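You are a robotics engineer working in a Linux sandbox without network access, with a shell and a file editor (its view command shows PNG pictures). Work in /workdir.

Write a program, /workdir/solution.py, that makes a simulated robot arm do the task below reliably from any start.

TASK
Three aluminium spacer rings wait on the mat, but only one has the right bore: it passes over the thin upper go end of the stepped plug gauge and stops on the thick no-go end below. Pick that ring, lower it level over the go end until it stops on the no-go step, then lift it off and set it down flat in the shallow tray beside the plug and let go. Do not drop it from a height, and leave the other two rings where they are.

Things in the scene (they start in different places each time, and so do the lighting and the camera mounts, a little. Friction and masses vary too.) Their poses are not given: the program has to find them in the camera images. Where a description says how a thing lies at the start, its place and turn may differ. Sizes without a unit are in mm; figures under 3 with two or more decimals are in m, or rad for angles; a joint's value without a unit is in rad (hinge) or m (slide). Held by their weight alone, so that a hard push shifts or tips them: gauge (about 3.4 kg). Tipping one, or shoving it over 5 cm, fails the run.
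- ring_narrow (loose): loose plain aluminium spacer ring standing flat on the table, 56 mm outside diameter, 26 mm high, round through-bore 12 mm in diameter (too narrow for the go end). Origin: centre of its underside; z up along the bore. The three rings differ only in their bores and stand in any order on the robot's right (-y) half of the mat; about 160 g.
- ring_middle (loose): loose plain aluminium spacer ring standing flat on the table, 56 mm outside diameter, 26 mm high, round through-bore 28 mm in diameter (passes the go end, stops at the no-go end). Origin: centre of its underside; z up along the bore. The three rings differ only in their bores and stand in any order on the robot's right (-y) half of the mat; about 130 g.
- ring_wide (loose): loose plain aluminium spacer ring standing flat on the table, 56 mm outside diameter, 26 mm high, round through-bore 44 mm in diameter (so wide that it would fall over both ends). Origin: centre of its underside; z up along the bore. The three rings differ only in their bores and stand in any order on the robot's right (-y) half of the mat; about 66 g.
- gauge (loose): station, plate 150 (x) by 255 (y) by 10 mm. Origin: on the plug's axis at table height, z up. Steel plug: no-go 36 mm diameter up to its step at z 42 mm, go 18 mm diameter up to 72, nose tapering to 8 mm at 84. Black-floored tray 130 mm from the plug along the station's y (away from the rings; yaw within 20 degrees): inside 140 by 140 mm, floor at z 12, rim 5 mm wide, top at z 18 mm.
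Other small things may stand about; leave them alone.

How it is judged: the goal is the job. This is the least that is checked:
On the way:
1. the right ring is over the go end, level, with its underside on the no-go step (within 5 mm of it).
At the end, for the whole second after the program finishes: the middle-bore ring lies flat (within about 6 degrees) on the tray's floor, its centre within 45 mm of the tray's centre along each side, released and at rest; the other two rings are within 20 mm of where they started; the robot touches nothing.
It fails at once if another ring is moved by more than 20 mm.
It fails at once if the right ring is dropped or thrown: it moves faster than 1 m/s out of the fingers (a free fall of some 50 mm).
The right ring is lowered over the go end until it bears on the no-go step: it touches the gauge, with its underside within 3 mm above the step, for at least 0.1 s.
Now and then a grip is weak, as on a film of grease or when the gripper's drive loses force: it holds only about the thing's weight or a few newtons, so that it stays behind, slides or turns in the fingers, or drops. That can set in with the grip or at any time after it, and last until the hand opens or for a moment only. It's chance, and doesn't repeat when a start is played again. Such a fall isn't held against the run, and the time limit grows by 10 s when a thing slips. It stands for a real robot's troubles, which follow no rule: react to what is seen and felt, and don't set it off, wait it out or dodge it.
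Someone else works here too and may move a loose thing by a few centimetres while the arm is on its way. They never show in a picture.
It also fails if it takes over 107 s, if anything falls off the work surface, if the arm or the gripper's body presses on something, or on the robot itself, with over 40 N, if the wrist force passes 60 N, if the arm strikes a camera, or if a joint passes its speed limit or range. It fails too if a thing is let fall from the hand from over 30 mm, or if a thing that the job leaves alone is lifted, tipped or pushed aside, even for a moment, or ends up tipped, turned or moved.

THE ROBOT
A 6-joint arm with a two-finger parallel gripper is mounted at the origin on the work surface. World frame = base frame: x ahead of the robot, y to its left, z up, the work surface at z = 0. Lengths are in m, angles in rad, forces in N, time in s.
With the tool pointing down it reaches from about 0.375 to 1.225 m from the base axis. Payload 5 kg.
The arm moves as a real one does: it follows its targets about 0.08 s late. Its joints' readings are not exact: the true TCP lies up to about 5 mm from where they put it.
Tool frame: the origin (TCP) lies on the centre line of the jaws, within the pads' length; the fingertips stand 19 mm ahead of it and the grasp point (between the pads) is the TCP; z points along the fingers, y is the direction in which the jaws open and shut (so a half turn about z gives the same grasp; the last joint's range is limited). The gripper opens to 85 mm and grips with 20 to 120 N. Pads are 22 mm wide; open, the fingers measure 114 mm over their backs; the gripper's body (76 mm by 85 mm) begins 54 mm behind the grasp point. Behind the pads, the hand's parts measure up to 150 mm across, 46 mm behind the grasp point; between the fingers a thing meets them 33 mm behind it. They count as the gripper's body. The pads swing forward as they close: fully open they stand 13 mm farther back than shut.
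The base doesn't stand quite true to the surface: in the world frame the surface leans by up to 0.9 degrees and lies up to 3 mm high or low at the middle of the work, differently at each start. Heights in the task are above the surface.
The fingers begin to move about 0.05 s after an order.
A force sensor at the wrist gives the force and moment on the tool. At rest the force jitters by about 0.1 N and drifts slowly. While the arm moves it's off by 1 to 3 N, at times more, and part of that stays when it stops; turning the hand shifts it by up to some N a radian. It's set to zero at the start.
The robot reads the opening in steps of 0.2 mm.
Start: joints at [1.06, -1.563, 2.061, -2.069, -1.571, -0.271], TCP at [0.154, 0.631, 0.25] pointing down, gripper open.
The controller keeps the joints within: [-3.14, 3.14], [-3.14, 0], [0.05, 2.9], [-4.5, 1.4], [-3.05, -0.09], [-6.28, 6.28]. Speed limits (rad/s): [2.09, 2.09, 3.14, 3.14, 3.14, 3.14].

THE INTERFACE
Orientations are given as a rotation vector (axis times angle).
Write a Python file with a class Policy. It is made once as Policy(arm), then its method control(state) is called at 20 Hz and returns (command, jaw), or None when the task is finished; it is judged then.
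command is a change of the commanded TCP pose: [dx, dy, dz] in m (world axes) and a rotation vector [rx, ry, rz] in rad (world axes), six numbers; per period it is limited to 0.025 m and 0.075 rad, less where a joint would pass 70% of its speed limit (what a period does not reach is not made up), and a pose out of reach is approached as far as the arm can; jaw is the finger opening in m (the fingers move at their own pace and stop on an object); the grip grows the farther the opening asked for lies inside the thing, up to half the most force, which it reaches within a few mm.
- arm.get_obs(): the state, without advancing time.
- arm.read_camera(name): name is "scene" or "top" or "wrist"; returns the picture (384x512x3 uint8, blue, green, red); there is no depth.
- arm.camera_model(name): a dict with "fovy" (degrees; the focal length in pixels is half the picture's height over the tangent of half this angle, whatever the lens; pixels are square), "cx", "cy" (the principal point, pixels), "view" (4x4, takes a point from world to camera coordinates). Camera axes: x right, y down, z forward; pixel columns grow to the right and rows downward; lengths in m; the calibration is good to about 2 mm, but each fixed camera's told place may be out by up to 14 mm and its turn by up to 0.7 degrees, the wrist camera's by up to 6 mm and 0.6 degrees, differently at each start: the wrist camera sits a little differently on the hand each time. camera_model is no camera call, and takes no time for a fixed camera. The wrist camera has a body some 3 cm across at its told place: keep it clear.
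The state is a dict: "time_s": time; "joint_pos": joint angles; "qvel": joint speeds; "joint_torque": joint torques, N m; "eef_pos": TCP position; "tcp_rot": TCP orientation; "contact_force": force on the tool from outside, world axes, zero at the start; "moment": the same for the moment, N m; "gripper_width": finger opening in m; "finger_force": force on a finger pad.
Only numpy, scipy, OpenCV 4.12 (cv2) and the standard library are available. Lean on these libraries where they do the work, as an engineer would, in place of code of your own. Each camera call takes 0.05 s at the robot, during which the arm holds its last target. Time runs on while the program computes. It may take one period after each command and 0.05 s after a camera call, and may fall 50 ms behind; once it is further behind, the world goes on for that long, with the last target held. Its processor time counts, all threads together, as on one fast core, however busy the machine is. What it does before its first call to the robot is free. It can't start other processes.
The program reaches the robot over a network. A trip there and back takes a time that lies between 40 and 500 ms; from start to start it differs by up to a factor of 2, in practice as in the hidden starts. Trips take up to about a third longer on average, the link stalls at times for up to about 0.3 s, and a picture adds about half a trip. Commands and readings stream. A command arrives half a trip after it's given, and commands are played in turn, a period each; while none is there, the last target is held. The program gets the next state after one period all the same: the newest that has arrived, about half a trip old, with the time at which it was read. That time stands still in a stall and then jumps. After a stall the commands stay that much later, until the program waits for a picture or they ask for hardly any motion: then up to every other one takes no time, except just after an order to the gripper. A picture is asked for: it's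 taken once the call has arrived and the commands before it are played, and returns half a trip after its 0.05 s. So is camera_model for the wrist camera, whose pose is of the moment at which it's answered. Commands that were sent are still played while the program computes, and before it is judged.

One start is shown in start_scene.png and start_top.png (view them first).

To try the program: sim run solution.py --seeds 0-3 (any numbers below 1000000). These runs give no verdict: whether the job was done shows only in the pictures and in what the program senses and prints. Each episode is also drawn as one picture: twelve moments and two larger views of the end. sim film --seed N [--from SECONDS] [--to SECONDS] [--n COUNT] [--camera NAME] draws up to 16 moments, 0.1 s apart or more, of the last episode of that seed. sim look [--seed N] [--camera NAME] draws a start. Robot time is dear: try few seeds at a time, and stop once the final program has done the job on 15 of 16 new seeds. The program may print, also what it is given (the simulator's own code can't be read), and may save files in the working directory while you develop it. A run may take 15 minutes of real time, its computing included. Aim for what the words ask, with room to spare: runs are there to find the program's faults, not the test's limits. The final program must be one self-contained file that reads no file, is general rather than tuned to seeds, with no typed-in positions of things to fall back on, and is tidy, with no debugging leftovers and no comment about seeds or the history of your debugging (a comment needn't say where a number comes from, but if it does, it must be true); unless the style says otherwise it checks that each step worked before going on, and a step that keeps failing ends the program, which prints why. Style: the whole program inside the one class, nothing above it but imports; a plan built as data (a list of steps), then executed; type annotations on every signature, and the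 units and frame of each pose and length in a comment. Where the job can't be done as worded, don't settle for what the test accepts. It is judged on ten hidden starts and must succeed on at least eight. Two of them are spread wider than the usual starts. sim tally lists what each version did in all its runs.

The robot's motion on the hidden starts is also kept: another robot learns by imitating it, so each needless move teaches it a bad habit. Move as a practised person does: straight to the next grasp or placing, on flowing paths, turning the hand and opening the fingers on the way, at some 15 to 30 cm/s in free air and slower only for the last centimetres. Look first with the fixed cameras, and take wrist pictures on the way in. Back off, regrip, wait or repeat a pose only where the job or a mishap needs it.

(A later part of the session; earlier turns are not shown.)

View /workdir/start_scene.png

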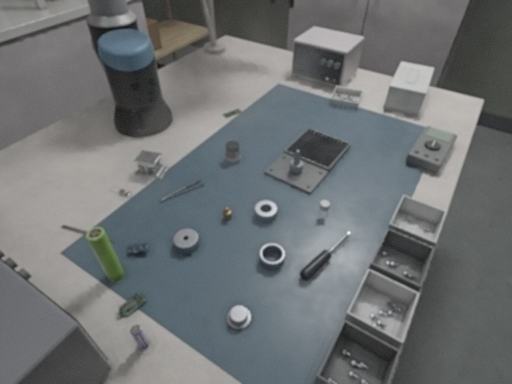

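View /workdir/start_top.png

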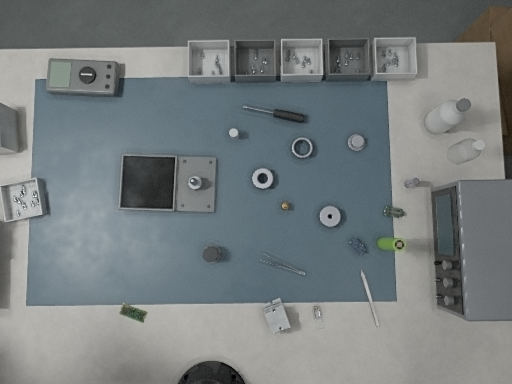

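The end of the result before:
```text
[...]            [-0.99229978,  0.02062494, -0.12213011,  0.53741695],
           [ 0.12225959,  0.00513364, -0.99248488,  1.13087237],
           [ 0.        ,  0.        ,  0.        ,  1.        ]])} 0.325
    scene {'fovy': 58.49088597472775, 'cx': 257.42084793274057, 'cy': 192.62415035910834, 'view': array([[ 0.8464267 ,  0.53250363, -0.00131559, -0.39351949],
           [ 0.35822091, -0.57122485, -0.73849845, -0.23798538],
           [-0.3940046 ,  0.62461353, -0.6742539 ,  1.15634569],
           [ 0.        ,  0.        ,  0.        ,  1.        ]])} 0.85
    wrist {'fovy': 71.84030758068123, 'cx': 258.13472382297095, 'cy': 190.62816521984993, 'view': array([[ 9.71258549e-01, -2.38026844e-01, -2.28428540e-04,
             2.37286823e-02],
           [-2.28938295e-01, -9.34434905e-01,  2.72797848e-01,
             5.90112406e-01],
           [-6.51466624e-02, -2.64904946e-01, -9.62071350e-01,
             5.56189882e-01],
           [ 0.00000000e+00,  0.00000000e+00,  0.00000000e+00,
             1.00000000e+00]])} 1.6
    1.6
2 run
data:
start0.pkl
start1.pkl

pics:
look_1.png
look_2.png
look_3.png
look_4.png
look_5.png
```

```bash
cd /workdir; cat > a.py <<'E'
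import pickle,numpy as np,cv2
from scipy.spatial.transform import Rotation as R
np.set_printoptions(precision=4,suppress=True)
for k in (0,1):
    d=pickle.load(open(f'data/start{k}.pkl','rb'))
    o=d['obs'];T=np.eye(4);T[:3,:3]=R.from_rotvec(o['tcp_rot']).as_matrix();T[:3,3]=o['eef_pos']
    print(T)
    print(np.linalg.inv(T)@np.linalg.inv(d['wrist'][1]['view']))
    for n in('top','scene'):print(np.linalg.inv(d[n][1]['view']))
d=pickle.load(open(f'data/start0.pkl','rb'))
cv2.imwrite('v.png',cv2.resize(d['top'][0][90:290,100:400],None,fx=4,fy=4,interpolation=cv2.INTER_CUBIC))
E
python3 a.py
```

View /workdir/v.png

```text
[[ 0.2375  0.9714  0.0001  0.1544]
 [ 0.9714 -0.2375  0.0001  0.6314]
 [ 0.0001  0.     -1.      0.2503]
 [ 0.      0.      0.      1.    ]]
[[-0.0005 -0.962  -0.2729  0.0695]
 [ 1.     -0.0004 -0.0004 -0.0233]
 [ 0.0003 -0.2729  0.962  -0.1238]
 [ 0.      0.      0.      1.    ]]
[[-0.0198 -0.9923  0.1223  0.3931]
 [-0.9998  0.0206  0.0051 -0.1156]
 [-0.0076 -0.1221 -0.9925  1.1873]
 [ 0.      0.      0.      1.    ]]
[[ 0.8464  0.3582 -0.394   0.8739]
 [ 0.5325 -0.5712  0.6246 -0.6487]
 [-0.0013 -0.7385 -0.6743  0.6034]
 [ 0.      0.      0.      1.    ]]
[[ 0.2375  0.9714  0.0001  0.1544]
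 [ 0.9714 -0.2375  0.0001  0.6314]
 [ 0.0001  0.     -1.      0.2503]
 [ 0.      0.      0.      1.    ]]
[[-0.0005 -0.962  -0.2729  0.0695]
 [ 1.     -0.0004 -0.0004 -0.0233]
 [ 0.0003 -0.2729  0.962  -0.1238]
 [ 0.      0.      0.      1.    ]]
[[-0.013  -0.9921  0.1245  0.406 ]
 [-0.9999  0.0138  0.0053 -0.1399]
 [-0.007  -0.1245 -0.9922  1.1734]
 [ 0.      0.      0.      1.    ]]
[[ 0.8397  0.3869 -0.3812  0.8604]
 [ 0.5431 -0.5922  0.5953 -0.6355]
 [ 0.0046 -0.7068 -0.7074  0.6516]
 [ 0.      0.      0.      1.    ]]
```

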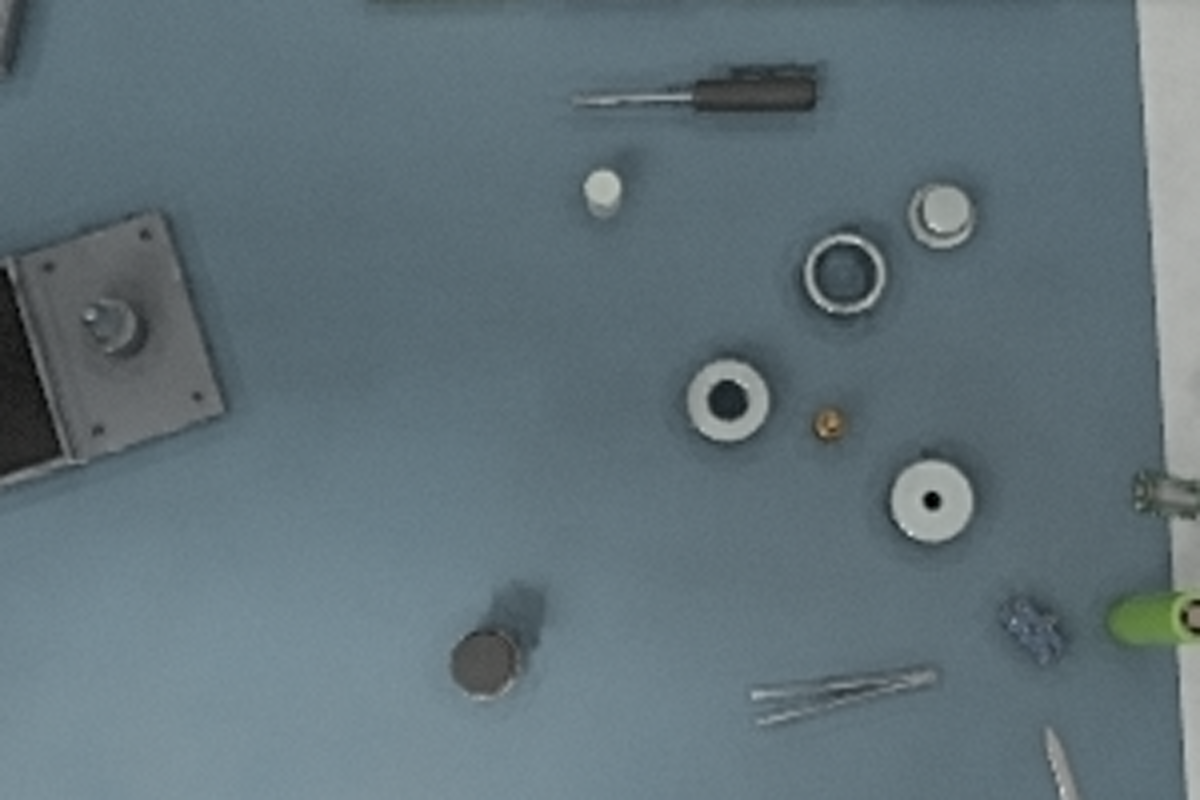

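```bash
cd /workdir; cat > a.py <<'E'
import pickle,numpy as np,cv2
ims=[pickle.load(open(f'data/start{k}.pkl','rb'))['wrist'][0] for k in (0,1)]
g=[(255*(i/255.)**0.6).astype(np.uint8) for i in ims]
cv2.imwrite('v.png',np.vstack([cv2.resize(i[200:,100:],None,fx=3,fy=3,interpolation=cv2.INTER_CUBIC) for i in g]))
E
python3 a.py; for s in 4 5 6 7 8 9 10 11 12 13 14 15; do sim look --seed $s --camera top; done; sim tally
```

View /workdir/v.png

```text
picture: /workdir/pics/look_6.png
picture: /workdir/pics/look_7.png
picture: /workdir/pics/look_8.png
picture: /workdir/pics/look_9.png
picture: /workdir/pics/look_10.png
picture: /workdir/pics/look_11.png
picture: /workdir/pics/look_12.png
picture: /workdir/pics/look_13.png
picture: /workdir/pics/look_14.png
picture: /workdir/pics/look_15.png
picture: /workdir/pics/look_16.png
picture: /workdir/pics/look_17.png
version 1, probe0.py: 2 runs, on seeds 0-1; peak wrist force 0 N, highest fall 0 mm, largest shift of a thing to be left alone 0 mm
The program as it stands hasn't run.
```

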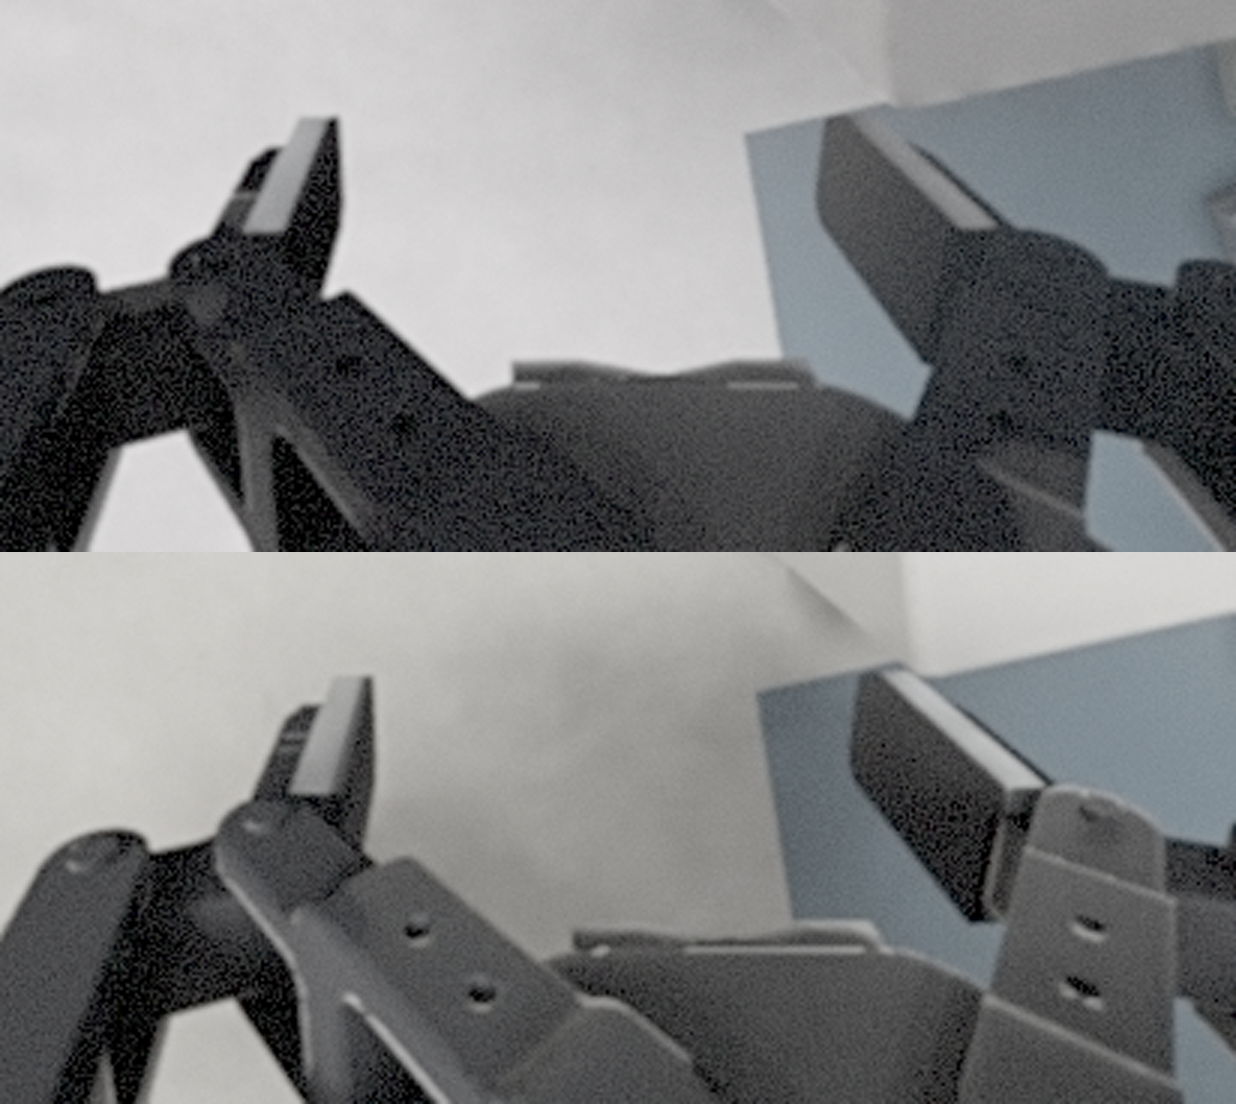

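```bash
cd /workdir; for s in 4 5 6 7 8 9 10 11 12 13 14 15; do sim look --seed $s --camera wrist >/dev/null; done; ls pics; cat > a.py <<'E'
import numpy as np,cv2
t=[cv2.imread(f'pics/look_{i}.png')[30:330,0:440] for i in range(6,18)]
cv2.imwrite('v.png',np.vstack([np.hstack(t[i:i+4]) for i in (0,4,8)]))
t=[cv2.imread(f'pics/look_{i}.png')[210:340,170:460] for i in range(18,30)]
cv2.imwrite('v2.png',cv2.resize(np.vstack([np.hstack(t[i:i+3]) for i in (0,3,6,9)]),None,fx=2,fy=2))
E
python3 a.py
```

View /workdir/v.png

View /workdir/v2.png

```text
look_1.png
look_10.png
look_11.png
look_12.png
look_13.png
look_14.png
look_15.png
look_16.png
look_17.png
look_18.png
look_19.png
look_2.png
look_20.png
look_21.png
look_22.png
look_23.png
look_24.png
look_25.png
look_26.png
look_27.png
look_28.png
look_29.png
look_3.png
look_4.png
look_5.png
look_6.png
look_7.png
look_8.png
look_9.png
```

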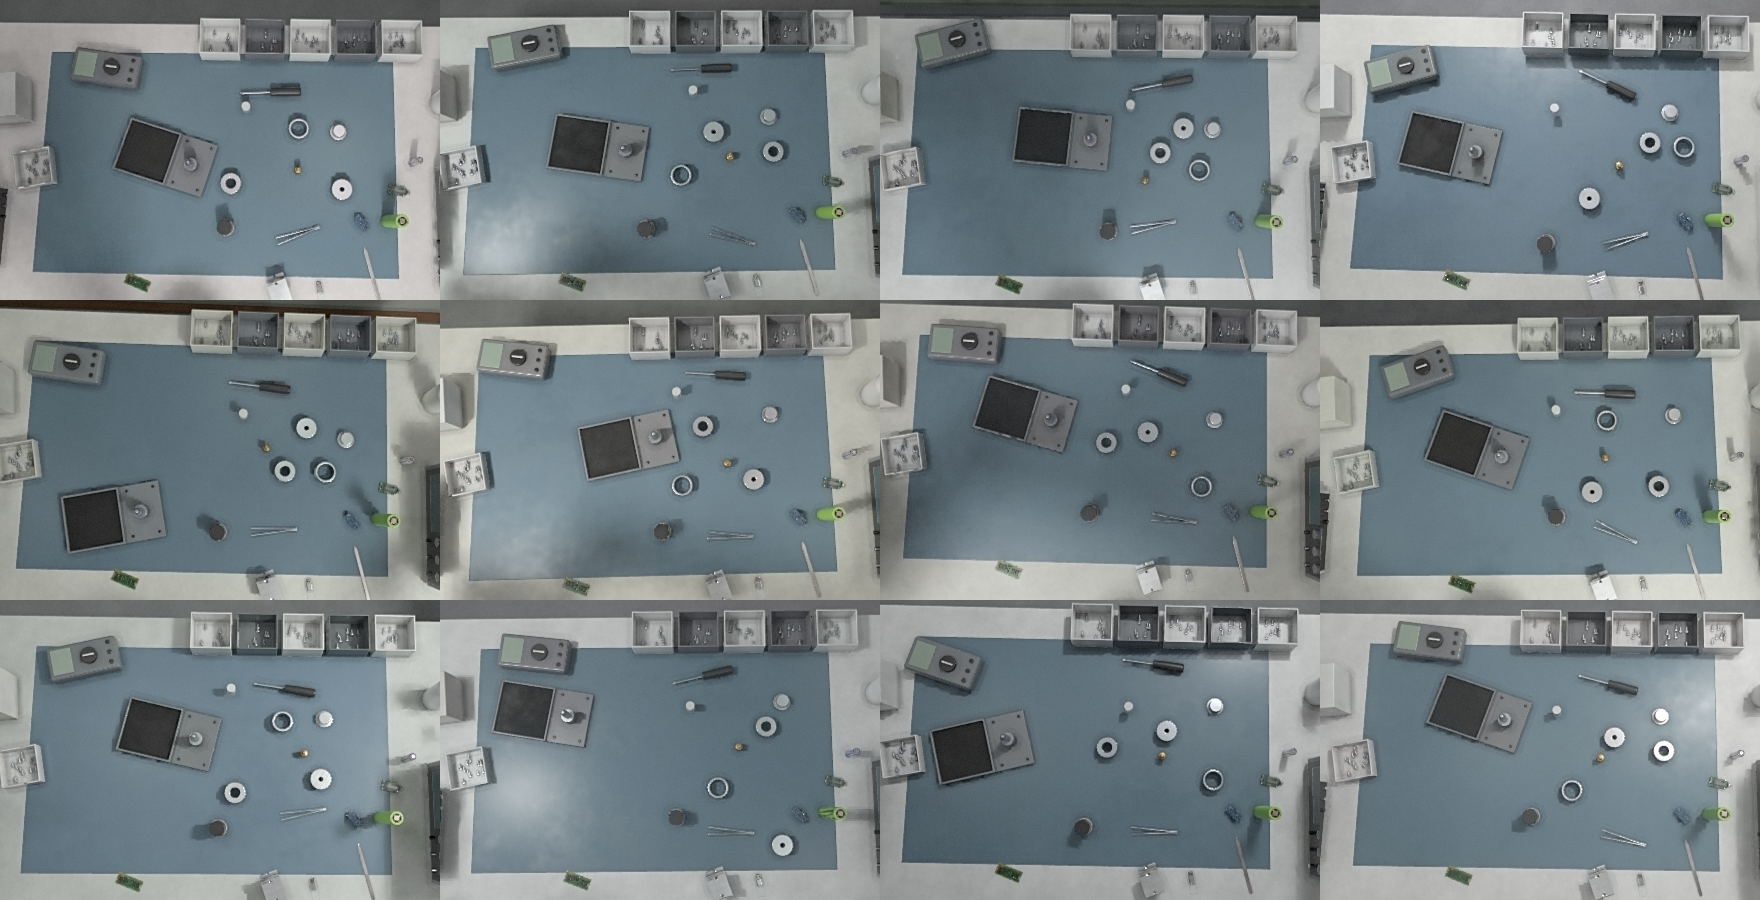

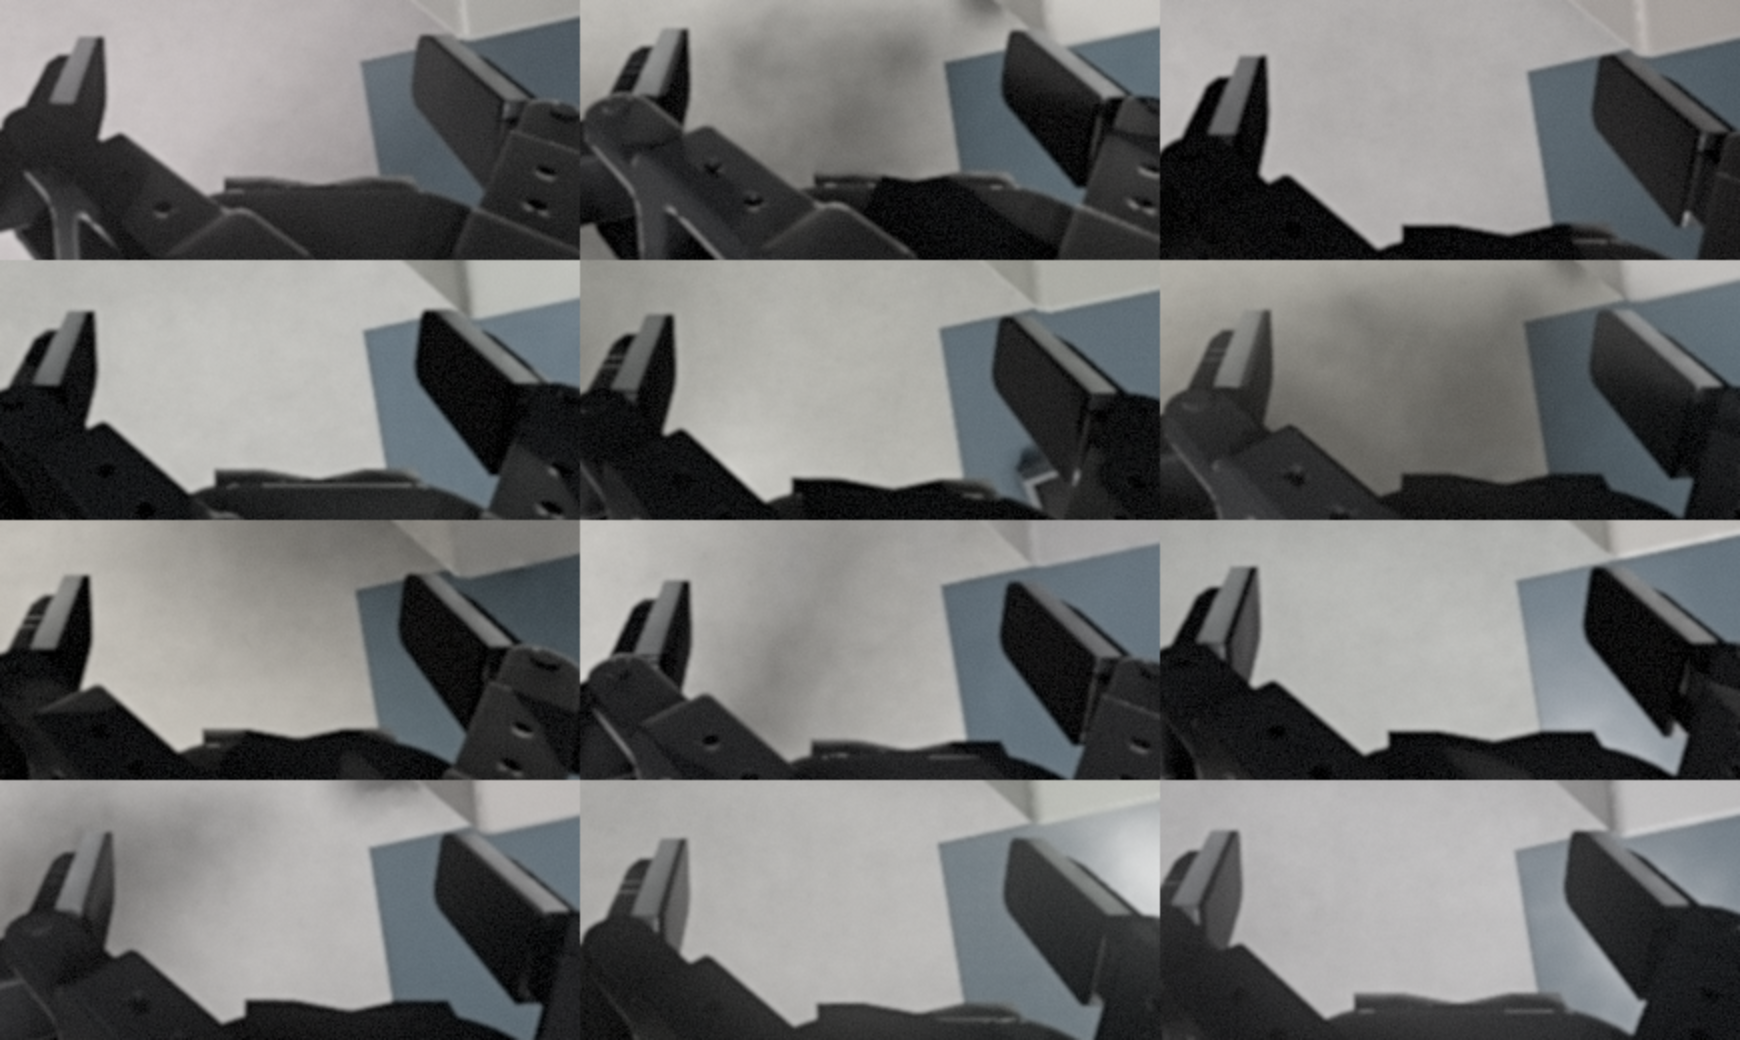

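```bash
cd /workdir; cat > a.py <<'E'
import numpy as np,cv2
from scipy.ndimage import gaussian_filter, map_coordinates
def line(im,p,q,w=6):
    g=gaussian_filter(im.astype(float).mean(2),1)
    p,q=np.array(p,float),np.array(q,float);d=(q-p)/np.linalg.norm(q-p);n=np.array([-d[1],d[0]])
    s=np.linspace(0,1,100);t=np.arange(-w,w,.1)
    P=p+s[:,None,None]*(q-p)+t[None,:,None]*n
    v=map_coordinates(g,[P[...,1],P[...,0]],order=3);o=t[np.abs(np.gradient(v,axis=1)).argmax(1)]
    k=np.ones(100,bool)
    for i in range(5):
        c=np.polyfit(s[k]*2-1,o[k],2);r=o-np.polyval(c,s*2-1);k=abs(r)<max(.3,2.5*r[k].std())
    print(c.round(2),r[k].std().round(2),k.sum())
line(cv2.imread('pics/look_4.png'),(5,102),(370,3))
line(cv2.imread('pics/look_1.png'),(35,308),(390,302))
line(cv2.imread('pics/look_3.png'),(42,290),(395,298))
line(cv2.imread('pics/look_2.png'),(25,300),(385,303))
line(cv2.imread('pics/look_2.png'),(5,43),(485,56))
E
python3 a.py
```

```text
[-0.23 -0.34  0.4 ] 0.09 97
[ 0.06 -0.78  0.68] 0.11 88
[-0.06  0.51  1.08] 0.16 91
[0.06 0.62 0.82] 0.13 90
[ 5.4  -1.89 -4.18] 1.93 96
```

```bash
cd /workdir; cat > vis0.py <<'E'
import numpy as np,cv2
from scipy.spatial.transform import Rotation as R
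def Kof(m):
    f=192/np.tan(np.radians(m['fovy'])/2);return np.array([[f,0,m['cx']],[0,f,m['cy']],[0,0,1]])
def rectify(im,P,org,n,res,z):
    A=np.array([[res,0,org[0]],[0,res,org[1]],[0,0,z],[0,0,1]])
    return cv2.warpPerspective(im,P@A,n,flags=cv2.INTER_LINEAR|cv2.WARP_INVERSE_MAP,borderMode=cv2.BORDER_REPLICATE)
def ring(im,P):
    res=.002;org=np.array([.25,-.65]);g=rectify(cv2.cvtColor(im,cv2.COLOR_BGR2GRAY),P,org,(350,600),res,.026).astype(np.float32)
    r=np.hypot(*np.mgrid[-17:18,-17:18])*res
    out=[]
    for b in (.006,.014,.022):
        t=(np.clip((.028-r)/res+.5,0,1)*np.clip((r-b)/res+.5,0,1)).astype(np.float32)
        s=cv2.matchTemplate(g,cv2.GaussianBlur(t,(0,0),.8),cv2.TM_CCOEFF_NORMED)
        _,v,_,l=cv2.minMaxLoc(s);cv2.circle(s,l,12,-1,-1)
        out.append((v,org+(np.array(l)+17)*res,s.max()))
    return out
def gauge(im,P):
    res=.004;org=np.array([.2,-.3]);g=rectify(cv2.cvtColor(im,cv2.COLOR_BGR2GRAY),P,org,(200,230),res,.015).astype(np.float32)
    y,x=np.mgrid[-28:29,-28:29]*res;best=(-1,)
    for a in np.radians(np.arange(-42,43,4)):
        u,v=np.cos(a)*x+np.sin(a)*y,-np.sin(a)*x+np.cos(a)*y
        t=np.clip((np.maximum(abs(u),abs(v))-.07)/res+.5,0,1).astype(np.float32)
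        m=(np.maximum(abs(u),abs(v))<.080).astype(np.float32)
        s=cv2.matchTemplate(g,t,cv2.TM_CCOEFF_NORMED,mask=m)
        s=np.nan_to_num(s,posinf=0,neginf=0)
        _,w,_,l=cv2.minMaxLoc(s)
        if w>best[0]:best=(w,org+(np.array(l)+28)*res,a)
    return best
E
cat > a.py <<'E'
from vis0 import *
import pickle,time
np.set_printoptions(precision=3,suppress=True)
m=pickle.load(open('data/start0.pkl','rb'))['top'][1];P=Kof(m)@m['view'][:3]
for f in ['start_top.png']+[f'pics/look_{i}.png' for i in [1,2,3]+list(range(6,18))]:
    im=cv2.imread(f);t=time.process_time();r=ring(im,P);t1=time.process_time();g=gauge(im,P)
    print(f,[f'{a:.2f} {b} {c:.2f}' for a,b,c in r],f'{g[0]:.2f}',g[1],round(np.degrees(g[2])),round(t1-t,3),round(time.process_time()-t1,3))
E
python3 a.py
```

```text
start_top.png ['0.92 [ 0.462 -0.296] 0.62', '0.89 [ 0.568 -0.12 ] 0.77', '0.81 [ 0.65  -0.228] 0.59'] 0.91 [0.564 0.192] -2 0.045 0.298
pics/look_1.png ['0.92 [ 0.464 -0.304] 0.65', '0.89 [ 0.534 -0.17 ] 0.76', '0.81 [ 0.618 -0.252] 0.52'] 0.91 [0.552 0.364] 18 0.051 0.294
pics/look_2.png ['0.86 [ 0.576 -0.206] 0.64', '0.81 [ 0.55  -0.126] 0.73', '0.77 [ 0.436 -0.282] 0.52'] 0.92 [0.56  0.308] -18 0.049 0.324
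pics/look_3.png ['0.89 [ 0.486 -0.126] 0.62', '0.83 [ 0.7  -0.18] 0.74', '0.79 [ 0.43  -0.304] 0.53'] 0.88 [0.588 0.14 ] 2 0.058 0.341
pics/look_6.png ['0.92 [ 0.452 -0.328] 0.63', '0.87 [ 0.474 -0.034] 0.75', '0.78 [ 0.618 -0.218] 0.53'] 0.85 [0.568 0.196] -18 0.06 0.357
pics/look_7.png ['0.91 [ 0.612 -0.15 ] 0.76', '0.87 [ 0.554 -0.308] 0.75', '0.76 [ 0.496 -0.06 ] 0.53'] 0.87 [0.588 0.22 ] -10 0.062 0.354
pics/look_8.png ['0.92 [ 0.618 -0.232] 0.60', '0.90 [ 0.554 -0.166] 0.78', '0.82 [ 0.504 -0.27 ] 0.57'] 0.92 [0.608 0.152] -6 0.057 0.352
pics/look_9.png ['0.92 [ 0.432 -0.134] 0.69', '0.85 [ 0.58 -0.3 ] 0.77', '0.80 [ 0.566 -0.392] 0.57'] 0.88 [0.592 0.292] -14 0.056 0.349
pics/look_10.png ['0.93 [ 0.62 -0.24] 0.69', '0.90 [ 0.504 -0.178] 0.78', '0.77 [ 0.5   -0.286] 0.58'] 0.90 [0.384 0.336] 10 0.057 0.341
pics/look_11.png ['0.88 [ 0.48  -0.254] 0.62', '0.80 [ 0.628 -0.122] 0.72', '0.71 [ 0.468 -0.062] 0.49'] 0.85 [0.572 0.136] 10 0.057 0.344
pics/look_12.png ['0.93 [ 0.61  -0.134] 0.64', '0.90 [ 0.584 -0.022] 0.77', '0.81 [ 0.462 -0.274] 0.57'] 0.88 [0.688 0.252] -18 0.06 0.346
pics/look_13.png ['0.87 [ 0.448 -0.142] 0.65', '0.84 [ 0.46 -0.32] 0.72', '0.78 [ 0.642 -0.188] 0.51'] 0.82 [0.588 0.216] -18 0.051 0.331
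pics/look_14.png ['0.91 [ 0.482 -0.274] 0.63', '0.89 [ 0.45  -0.044] 0.76', '0.82 [ 0.64  -0.176] 0.58'] 0.87 [0.628 0.188] -14 0.055 0.356
pics/look_15.png ['0.93 [ 0.306 -0.322] 0.74', '0.91 [ 0.624 -0.292] 0.76', '0.83 [ 0.46  -0.158] 0.58'] 0.89 [0.684 0.372] -10 0.059 0.345
pics/look_16.png ['0.90 [ 0.614 -0.186] 0.67', '0.85 [ 0.572 -0.024] 0.75', '0.72 [ 0.478 -0.306] 0.56'] 0.86 [0.572 0.372] 14 0.051 0.349
pics/look_17.png ['0.90 [ 0.596 -0.206] 0.71', '0.90 [ 0.556 -0.338] 0.75', '0.76 [ 0.456 -0.09 ] 0.55'] 0.83 [0.692 0.212] -22 0.053 0.342
```

```bash
cd /workdir; cat vis0.py > probe1.py; cat >> probe1.py <<'E'
import pickle,os
np.set_printoptions(precision=4,suppress=True,linewidth=150)
def down(yaw): return R.from_euler('z',yaw)*R.from_euler('x',np.pi)
class Policy:
    def __init__(s,arm):
        s.arm=arm;s.st=arm.get_obs();s.p=s.st['eef_pos'].copy();s.r=R.from_rotvec(s.st['tcp_rot']);s.jaw=.085;s.g=s.run();s.log=[];s.pics=[]
    def control(s,st):
        s.st=st;s.log.append((st,s.p.copy(),s.jaw))
        c=next(s.g,None)
        if c is None: pickle.dump((s.pics,s.log,s.mt,s.TC),open(f'data/p1_{s.tag}.pkl','wb'))
        return c
    def cmd(s,p,r):
        c=np.r_[p-s.p,(r*s.r.inv()).as_rotvec()];s.p=p;s.r=r;return c,s.jaw
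    def move(s,p,r,v=.25,via=None):
        p0,r0=s.p,s.r;p=np.array(p);w=(r*r0.inv()).as_rotvec();via=(p0+p)/2 if via is None else np.array(via)
        n=int(max(np.linalg.norm(p-p0)/v*1.5,np.linalg.norm(w)*1.5,.4)*20)
        for i in range(1,n+1):
            u=i/n;u=u*u*(3-2*u)
            yield s.cmd((1-u)**2*p0+2*u*(1-u)*via+u*u*p,R.from_rotvec(w*u)*r0)
    def wait(s,n):
        for i in range(n): yield s.cmd(s.p,s.r)
    def T(s,o):
        T=np.eye(4);T[:3,:3]=R.from_rotvec(o['tcp_rot']).as_matrix();T[:3,3]=o['eef_pos'];return T
    def pic(s,name):
        t=s.arm.get_obs()['time_s'];im=s.arm.read_camera('wrist');o=s.arm.get_obs();s.pics.append((name,im,o))
        print(name,t,o['time_s'],o['eef_pos']-s.p,o['gripper_width'],o['finger_force'],o['contact_force'])
        return im,s.K@np.linalg.inv(s.T(o)@s.TC)[:3]
    def run(s):
        im=s.arm.read_camera('top');s.mt=m=s.arm.camera_model('top');P=Kof(m)@m['view'][:3];s.pics.append(('top',im,s.st))
        mw=s.arm.camera_model('wrist');s.K=Kof(mw);s.TC=np.linalg.inv(s.T(s.st))@np.linalg.inv(mw['view'])
        c=ring(im,P)[1][1];_,t,a=gauge(im,P);pl=t+.13*np.array([np.sin(a),-np.cos(a)]);s.tag=f'{c[0]*1000:.0f}';print(c,t,a)
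        Y=np.pi/2
        yield from s.move([*(pl+[0,-.03]),.2],down(Y),via=[.45,.5,.25]);yield from s.wait(3);s.pic('g0')
        yield from s.move([*(pl+[-.03,.03]),.16],down(Y-1.2));yield from s.wait(3);s.pic('g1')
        yield from s.move([*(pl+[.03,.03]),.16],down(Y+1.2));yield from s.wait(3);s.pic('g2')
        yield from s.move([*c,.13],down(Y));im,P=s.pic('r0');c=ring(im,P)[1][1];print(c)
        yield from s.move([*c,.06],down(Y));im,P=s.pic('r1');print(ring(im,P)[1])
        yield from s.move([*c,.024],down(Y),.1);s.pic('r2')
        s.jaw=.045;yield from s.wait(20);s.pic('r3')
        yield from s.move([*c,.13],down(Y));s.pic('h0')
        yield from s.move([*(pl+[0,-.055]),.125],down(Y));s.pic('h1')
        yield from s.move([*(pl+[0,-.03]),.125],down(Y));s.pic('h2')
        yield from s.move([*(pl+[0,.0]),.125],down(Y));s.pic('h3')
        yield from s.move([*t,.125],down(Y));s.pic('h4')
        yield from s.move([*t,.046],down(Y));yield from s.wait(8);f0=s.st['contact_force'][2]
        for i in range(120):
            yield s.cmd(s.p-[0,0,.0002],s.r)
            print(round(s.st['time_s'],2),round(s.p[2],4),s.st['eef_pos'][2].round(4),s.st['contact_force'].round(1))
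            if s.st['contact_force'][2]-f0>6:break
        for i in range(14):
            yield s.cmd(s.p,s.r);print(round(s.st['time_s'],2),round(s.p[2],4),s.st['eef_pos'][2].round(4),s.st['contact_force'].round(1),s.st['finger_force'])
        s.pic('h5');s.jaw=.085;yield from s.wait(15)
        yield from s.move([*t,.1],down(Y));s.pic('e')
E
sim run probe1.py --seeds 2
```

```text
seed 2: ran (28.67 s, 0.07 s of it while the program computed)
  peaks (forces smoothed over 0.04 s; joint_speed as a share of its limit): {'wrist_N': 35.15, 'joint_speed': 0.34}; upsets: ['ring_middle was moved 19 mm at 12.6 s']
  printed:
    [ 0.57  -0.146] [0.564 0.288] -0.3141592653589793
    g0 4.4 4.7667 [ 0. -0.  0.] 0.08493 0.0 [0.0507 0.2047 0.2493]
    g1 6.7167 7.1083 [ 0.  0. -0.] 0.08493 0.0 [-0.0441 -0.261   0.1773]
    g2 10.8417 11.2167 [ 0. -0.  0.] 0.08493 0.0 [-0.0341  0.0445 -0.0264]
    r0 13.2583 13.6333 [ 0. -0. -0.] 0.08493 0.0 [ 0.1989 -0.1073  0.0153]
    [ 0.576 -0.164]
    r1 14.05 14.425 [-0.0003  0.0001 -0.0003] 0.08493 0.0 [ 0.2794 -0.318  -0.0723]
    (0.6733883619308472, array([ 0.576, -0.16 ]), np.float32(0.47703007))
    r2 14.9167 15.3 [-0.0001  0.0001 -0.0001] 0.08493 0.0 [ 0.0688 -0.0021  0.0283]
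    r3 16.3 16.6833 [ 0.0005 -0.0003  0.0005] 0.05339 61.43787891604006 [-0.3493  0.7349  8.9201]
    h0 17.2833 17.7167 [ 0.0002 -0.0001  0.0002] 0.05339 62.69688980653882 [ 0.0331 -0.1458 -1.068 ]
    h1 19.3667 19.8833 [-0.0001  0.     -0.0001] 0.05339 62.695383690297604 [-0.0626  0.0512 -1.216 ]
    h2 20.2917 20.6417 [-0.0001  0.     -0.0001] 0.05339 62.6913689263165 [ 0.025   0.0739 -1.2976]
    h3 21.025 21.4333 [-0.0001  0.     -0.0001] 0.05339 62.68548818305135 [ 0.1889 -0.0563 -1.3515]
    h4 22.175 22.5167 [-0.0001 -0.     -0.0001] 0.05301 70.93982226680964 [-0.0115 -0.046  -1.4155]
    23.42 0.0458 0.0458 [-0.1  0.1 -1. ]
    23.48 0.0456 0.0458 [-0.1 -0.  -1. ]
    23.53 0.0454 0.0459 [-0.  -0.1 -1. ]
    23.57 0.0452 0.0459 [-0.1 -0.1 -1. ]
    23.61 0.045 0.0459 [-0.1 -0.  -1. ]
    23.68 0.0448 0.0458 [-0.  -0.1 -0.8]
    23.73 0.0446 0.0457 [-0.1 -0.1 -0.9]
    23.78 0.0444 0.0454 [-0.2 -0.1 -0.7]
    23.83 0.0442 0.0452 [-0.2 -0.3 -0.7]
    23.88 0.044 0.0451 [-0.1 -0.2 -1. ]
    23.93 0.0438 0.0449 [-0.2 -0.3 -0.9]
    23.98 0.0436 0.0447 [-0.2 -0.2 -0.9]
    24.02 0.0434 0.0445 [-0.2 -0.1 -1. ]
    24.06 0.0432 0.0444 [-0.  -0.1 -0.9]
    24.13 0.043 0.0441 [ 0.2 -0.  -0.7]
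    24.18 0.0428 0.0439 [ 0.3  0.1 -0.8]
    24.2 0.0426 0.0438 [ 0.1 -0.2 -0.6]
    24.24 0.0424 0.0437 [ 0.1 -0.  -0.8]
    24.33 0.0422 0.0433 [-0.  -0.2 -0.8]
    24.38 0.042 0.0431 [-0.  -0.1 -0.9]
    24.43 0.0418 0.0429 [ 0.  -0.2 -1. ]
    24.48 0.0416 0.0427 [ 0.1 -0.3 -0.7]
    24.52 0.0414 0.0425 [ 0.1 -0.3 -1. ]
    24.57 0.0412 0.0423 [-0.3 -1.1  0.6]
    24.62 0.041 0.0422 [-2.4 -2.7  4.2]
    24.65 0.0408 0.0421 [-4.3 -4.   7.8]
    24.73 0.0408 0.042 [-9.7 -6.3 17. ] 73.0108782928437
    24.77 0.0408 0.0419 [-13.1  -7.5  23.3] 73.69798738975078
    24.83 0.0408 0.0419 [-12.   -6.8  24.2] 73.75120948534459
    24.88 0.0408 0.0418 [-13.   -7.1  27.9] 74.19524867087603
    24.93 0.0408 0.0418 [-14.   -7.4  31.1] 74.56208045594394
    24.98 0.0408 0.0418 [-13.9  -7.4  31.3] 74.58902165293694
    25.03 0.0408 0.0417 [-14.3  -7.5  31.8] 74.57064593676478
    25.06 0.0408 0.0418 [-14.3  -7.6  31.6] 74.5726026641205
    25.06 0.0408 0.0418 [-14.3  -7.6  31.6] 74.5726026641205
    25.06 0.0408 0.0418 [-14.3  -7.6  31.6] 74.5726026641205
    25.21 0.0408 0.0418 [-14.1  -7.5  31.2] 74.57455299329013
    25.26 0.0408 0.0418 [-14.   -7.5  31.2] 74.57463235594332
    25.33 0.0408 0.0417 [-14.   -7.6  31.2] 74.57476685754955
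    25.38 0.0408 0.0418 [-14.   -7.5  31.1] 74.57506884355098
    h5 25.3833 25.75 [ 0.0005 -0.      0.001 ] 0.05301 74.57490827422589 [-14.1491  -7.5202  31.1562]
    e 26.8917 27.2667 [0.0003 0.0001 0.0003] 0.08493 0.0 [0.0048 0.0711 0.0397]
seed 2 drawn, picture: /workdir/pics/film_3_2.png
1 run
```

View /workdir/pics/film_3_2.png

```bash
cd /workdir; cat > a.py <<'E'
import pickle,numpy as np,cv2,glob
pics,log,mt,TC=pickle.load(open(glob.glob('data/p1_*')[0],'rb'))
t=[cv2.putText(i.copy(),n,(5,20),0,.7,(0,0,255),2) for n,i,o in pics[1:13]]
cv2.imwrite('v.png',np.vstack([np.hstack(t[i:i+3]) for i in (0,3,6,9)]))
for st,p,j in log:
    if 15.2<st['time_s']<16.4 or 25.7<st['time_s']<26.6: print(round(st['time_s'],2),j,st['gripper_width'],round(st['finger_force'],1),st['contact_force'].round(1))
E
python3 a.py
```

View /workdir/v.png

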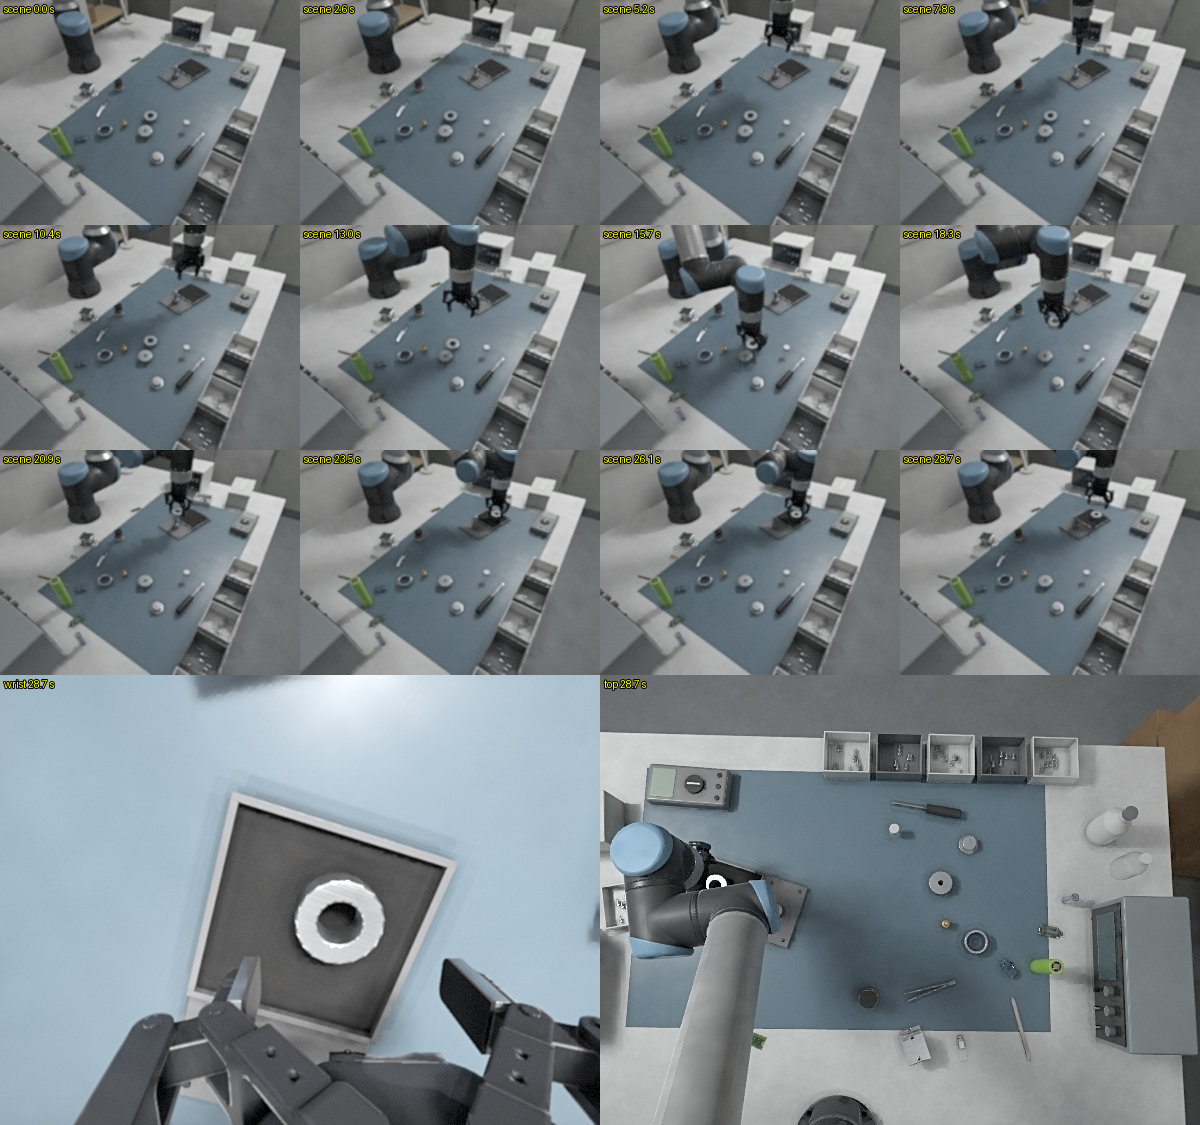

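```text
15.35 0.045 0.08493 0.0 [-0.   0.1  0.1]
15.41 0.045 0.08493 0.0 [ 0.2 -0.1  0.2]
15.45 0.045 0.08493 0.0 [ 0.2 -0.   0.2]
15.51 0.045 0.08493 0.0 [0.1 0.1 0.2]
15.56 0.045 0.08455 0.0 [0. 0. 0.]
15.61 0.045 0.07828 0.0 [0.1 0.  0.2]
15.64 0.045 0.07391 0.0 [0.1 0.  0.2]
15.71 0.045 0.0646 0.0 [0.2 0.  0.2]
15.76 0.045 0.05738 0.0 [0.1 0.1 0.2]
15.81 0.045 0.05339 61.6 [-0.7  1.8 11.3]
15.85 0.045 0.05339 61.4 [-0.3  0.7  8.9]
15.91 0.045 0.05339 61.4 [-0.3  0.8  9. ]
15.96 0.045 0.05339 61.4 [-0.3  0.8  9. ]
16.01 0.045 0.05339 61.4 [-0.3  0.7  9. ]
16.03 0.045 0.05339 61.4 [-0.3  0.7  9. ]
16.08 0.045 0.05339 61.4 [-0.4  0.8  9. ]
16.16 0.045 0.05339 61.4 [-0.3  0.8  9. ]
16.21 0.045 0.05339 61.4 [-0.3  0.7  9. ]
16.26 0.045 0.05339 61.4 [-0.3  0.8  8.9]
16.3 0.045 0.05339 61.4 [-0.3  0.8  9.1]
25.8 0.085 0.05301 74.6 [-14.   -7.5  31.2]
25.82 0.085 0.05301 74.6 [-14.1  -7.5  31.1]
25.9 0.085 0.05301 74.6 [-14.   -7.6  31.1]
25.95 0.085 0.05301 74.6 [-14.   -7.4  31. ]
26.0 0.085 0.05358 48.0 [-2.3 -1.1 10.7]
26.04 0.085 0.0589 0.0 [-0.3  0.1  0.2]
26.08 0.085 0.06479 0.0 [-0.  -0.4  0.2]
26.15 0.085 0.0741 0.0 [ 0.1 -0.3 -0.1]
26.2 0.085 0.08056 0.0 [ 0.1 -0.4  0.1]
26.25 0.085 0.08474000000000001 0.0 [ 0.1 -0.4  0.2]
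26.3 0.085 0.08493 0.0 [ 0.1 -0.4  0.1]
26.34 0.085 0.08493 0.0 [ 0.1 -0.4  0. ]
26.37 0.085 0.08493 0.0 [ 0.1 -0.4 -0. ]
26.37 0.085 0.08493 0.0 [ 0.1 -0.4 -0. ]
26.37 0.085 0.08493 0.0 [ 0.1 -0.4 -0. ]
26.55 0.085 0.08493 0.0 [ 0.1 -0.4  0. ]
```

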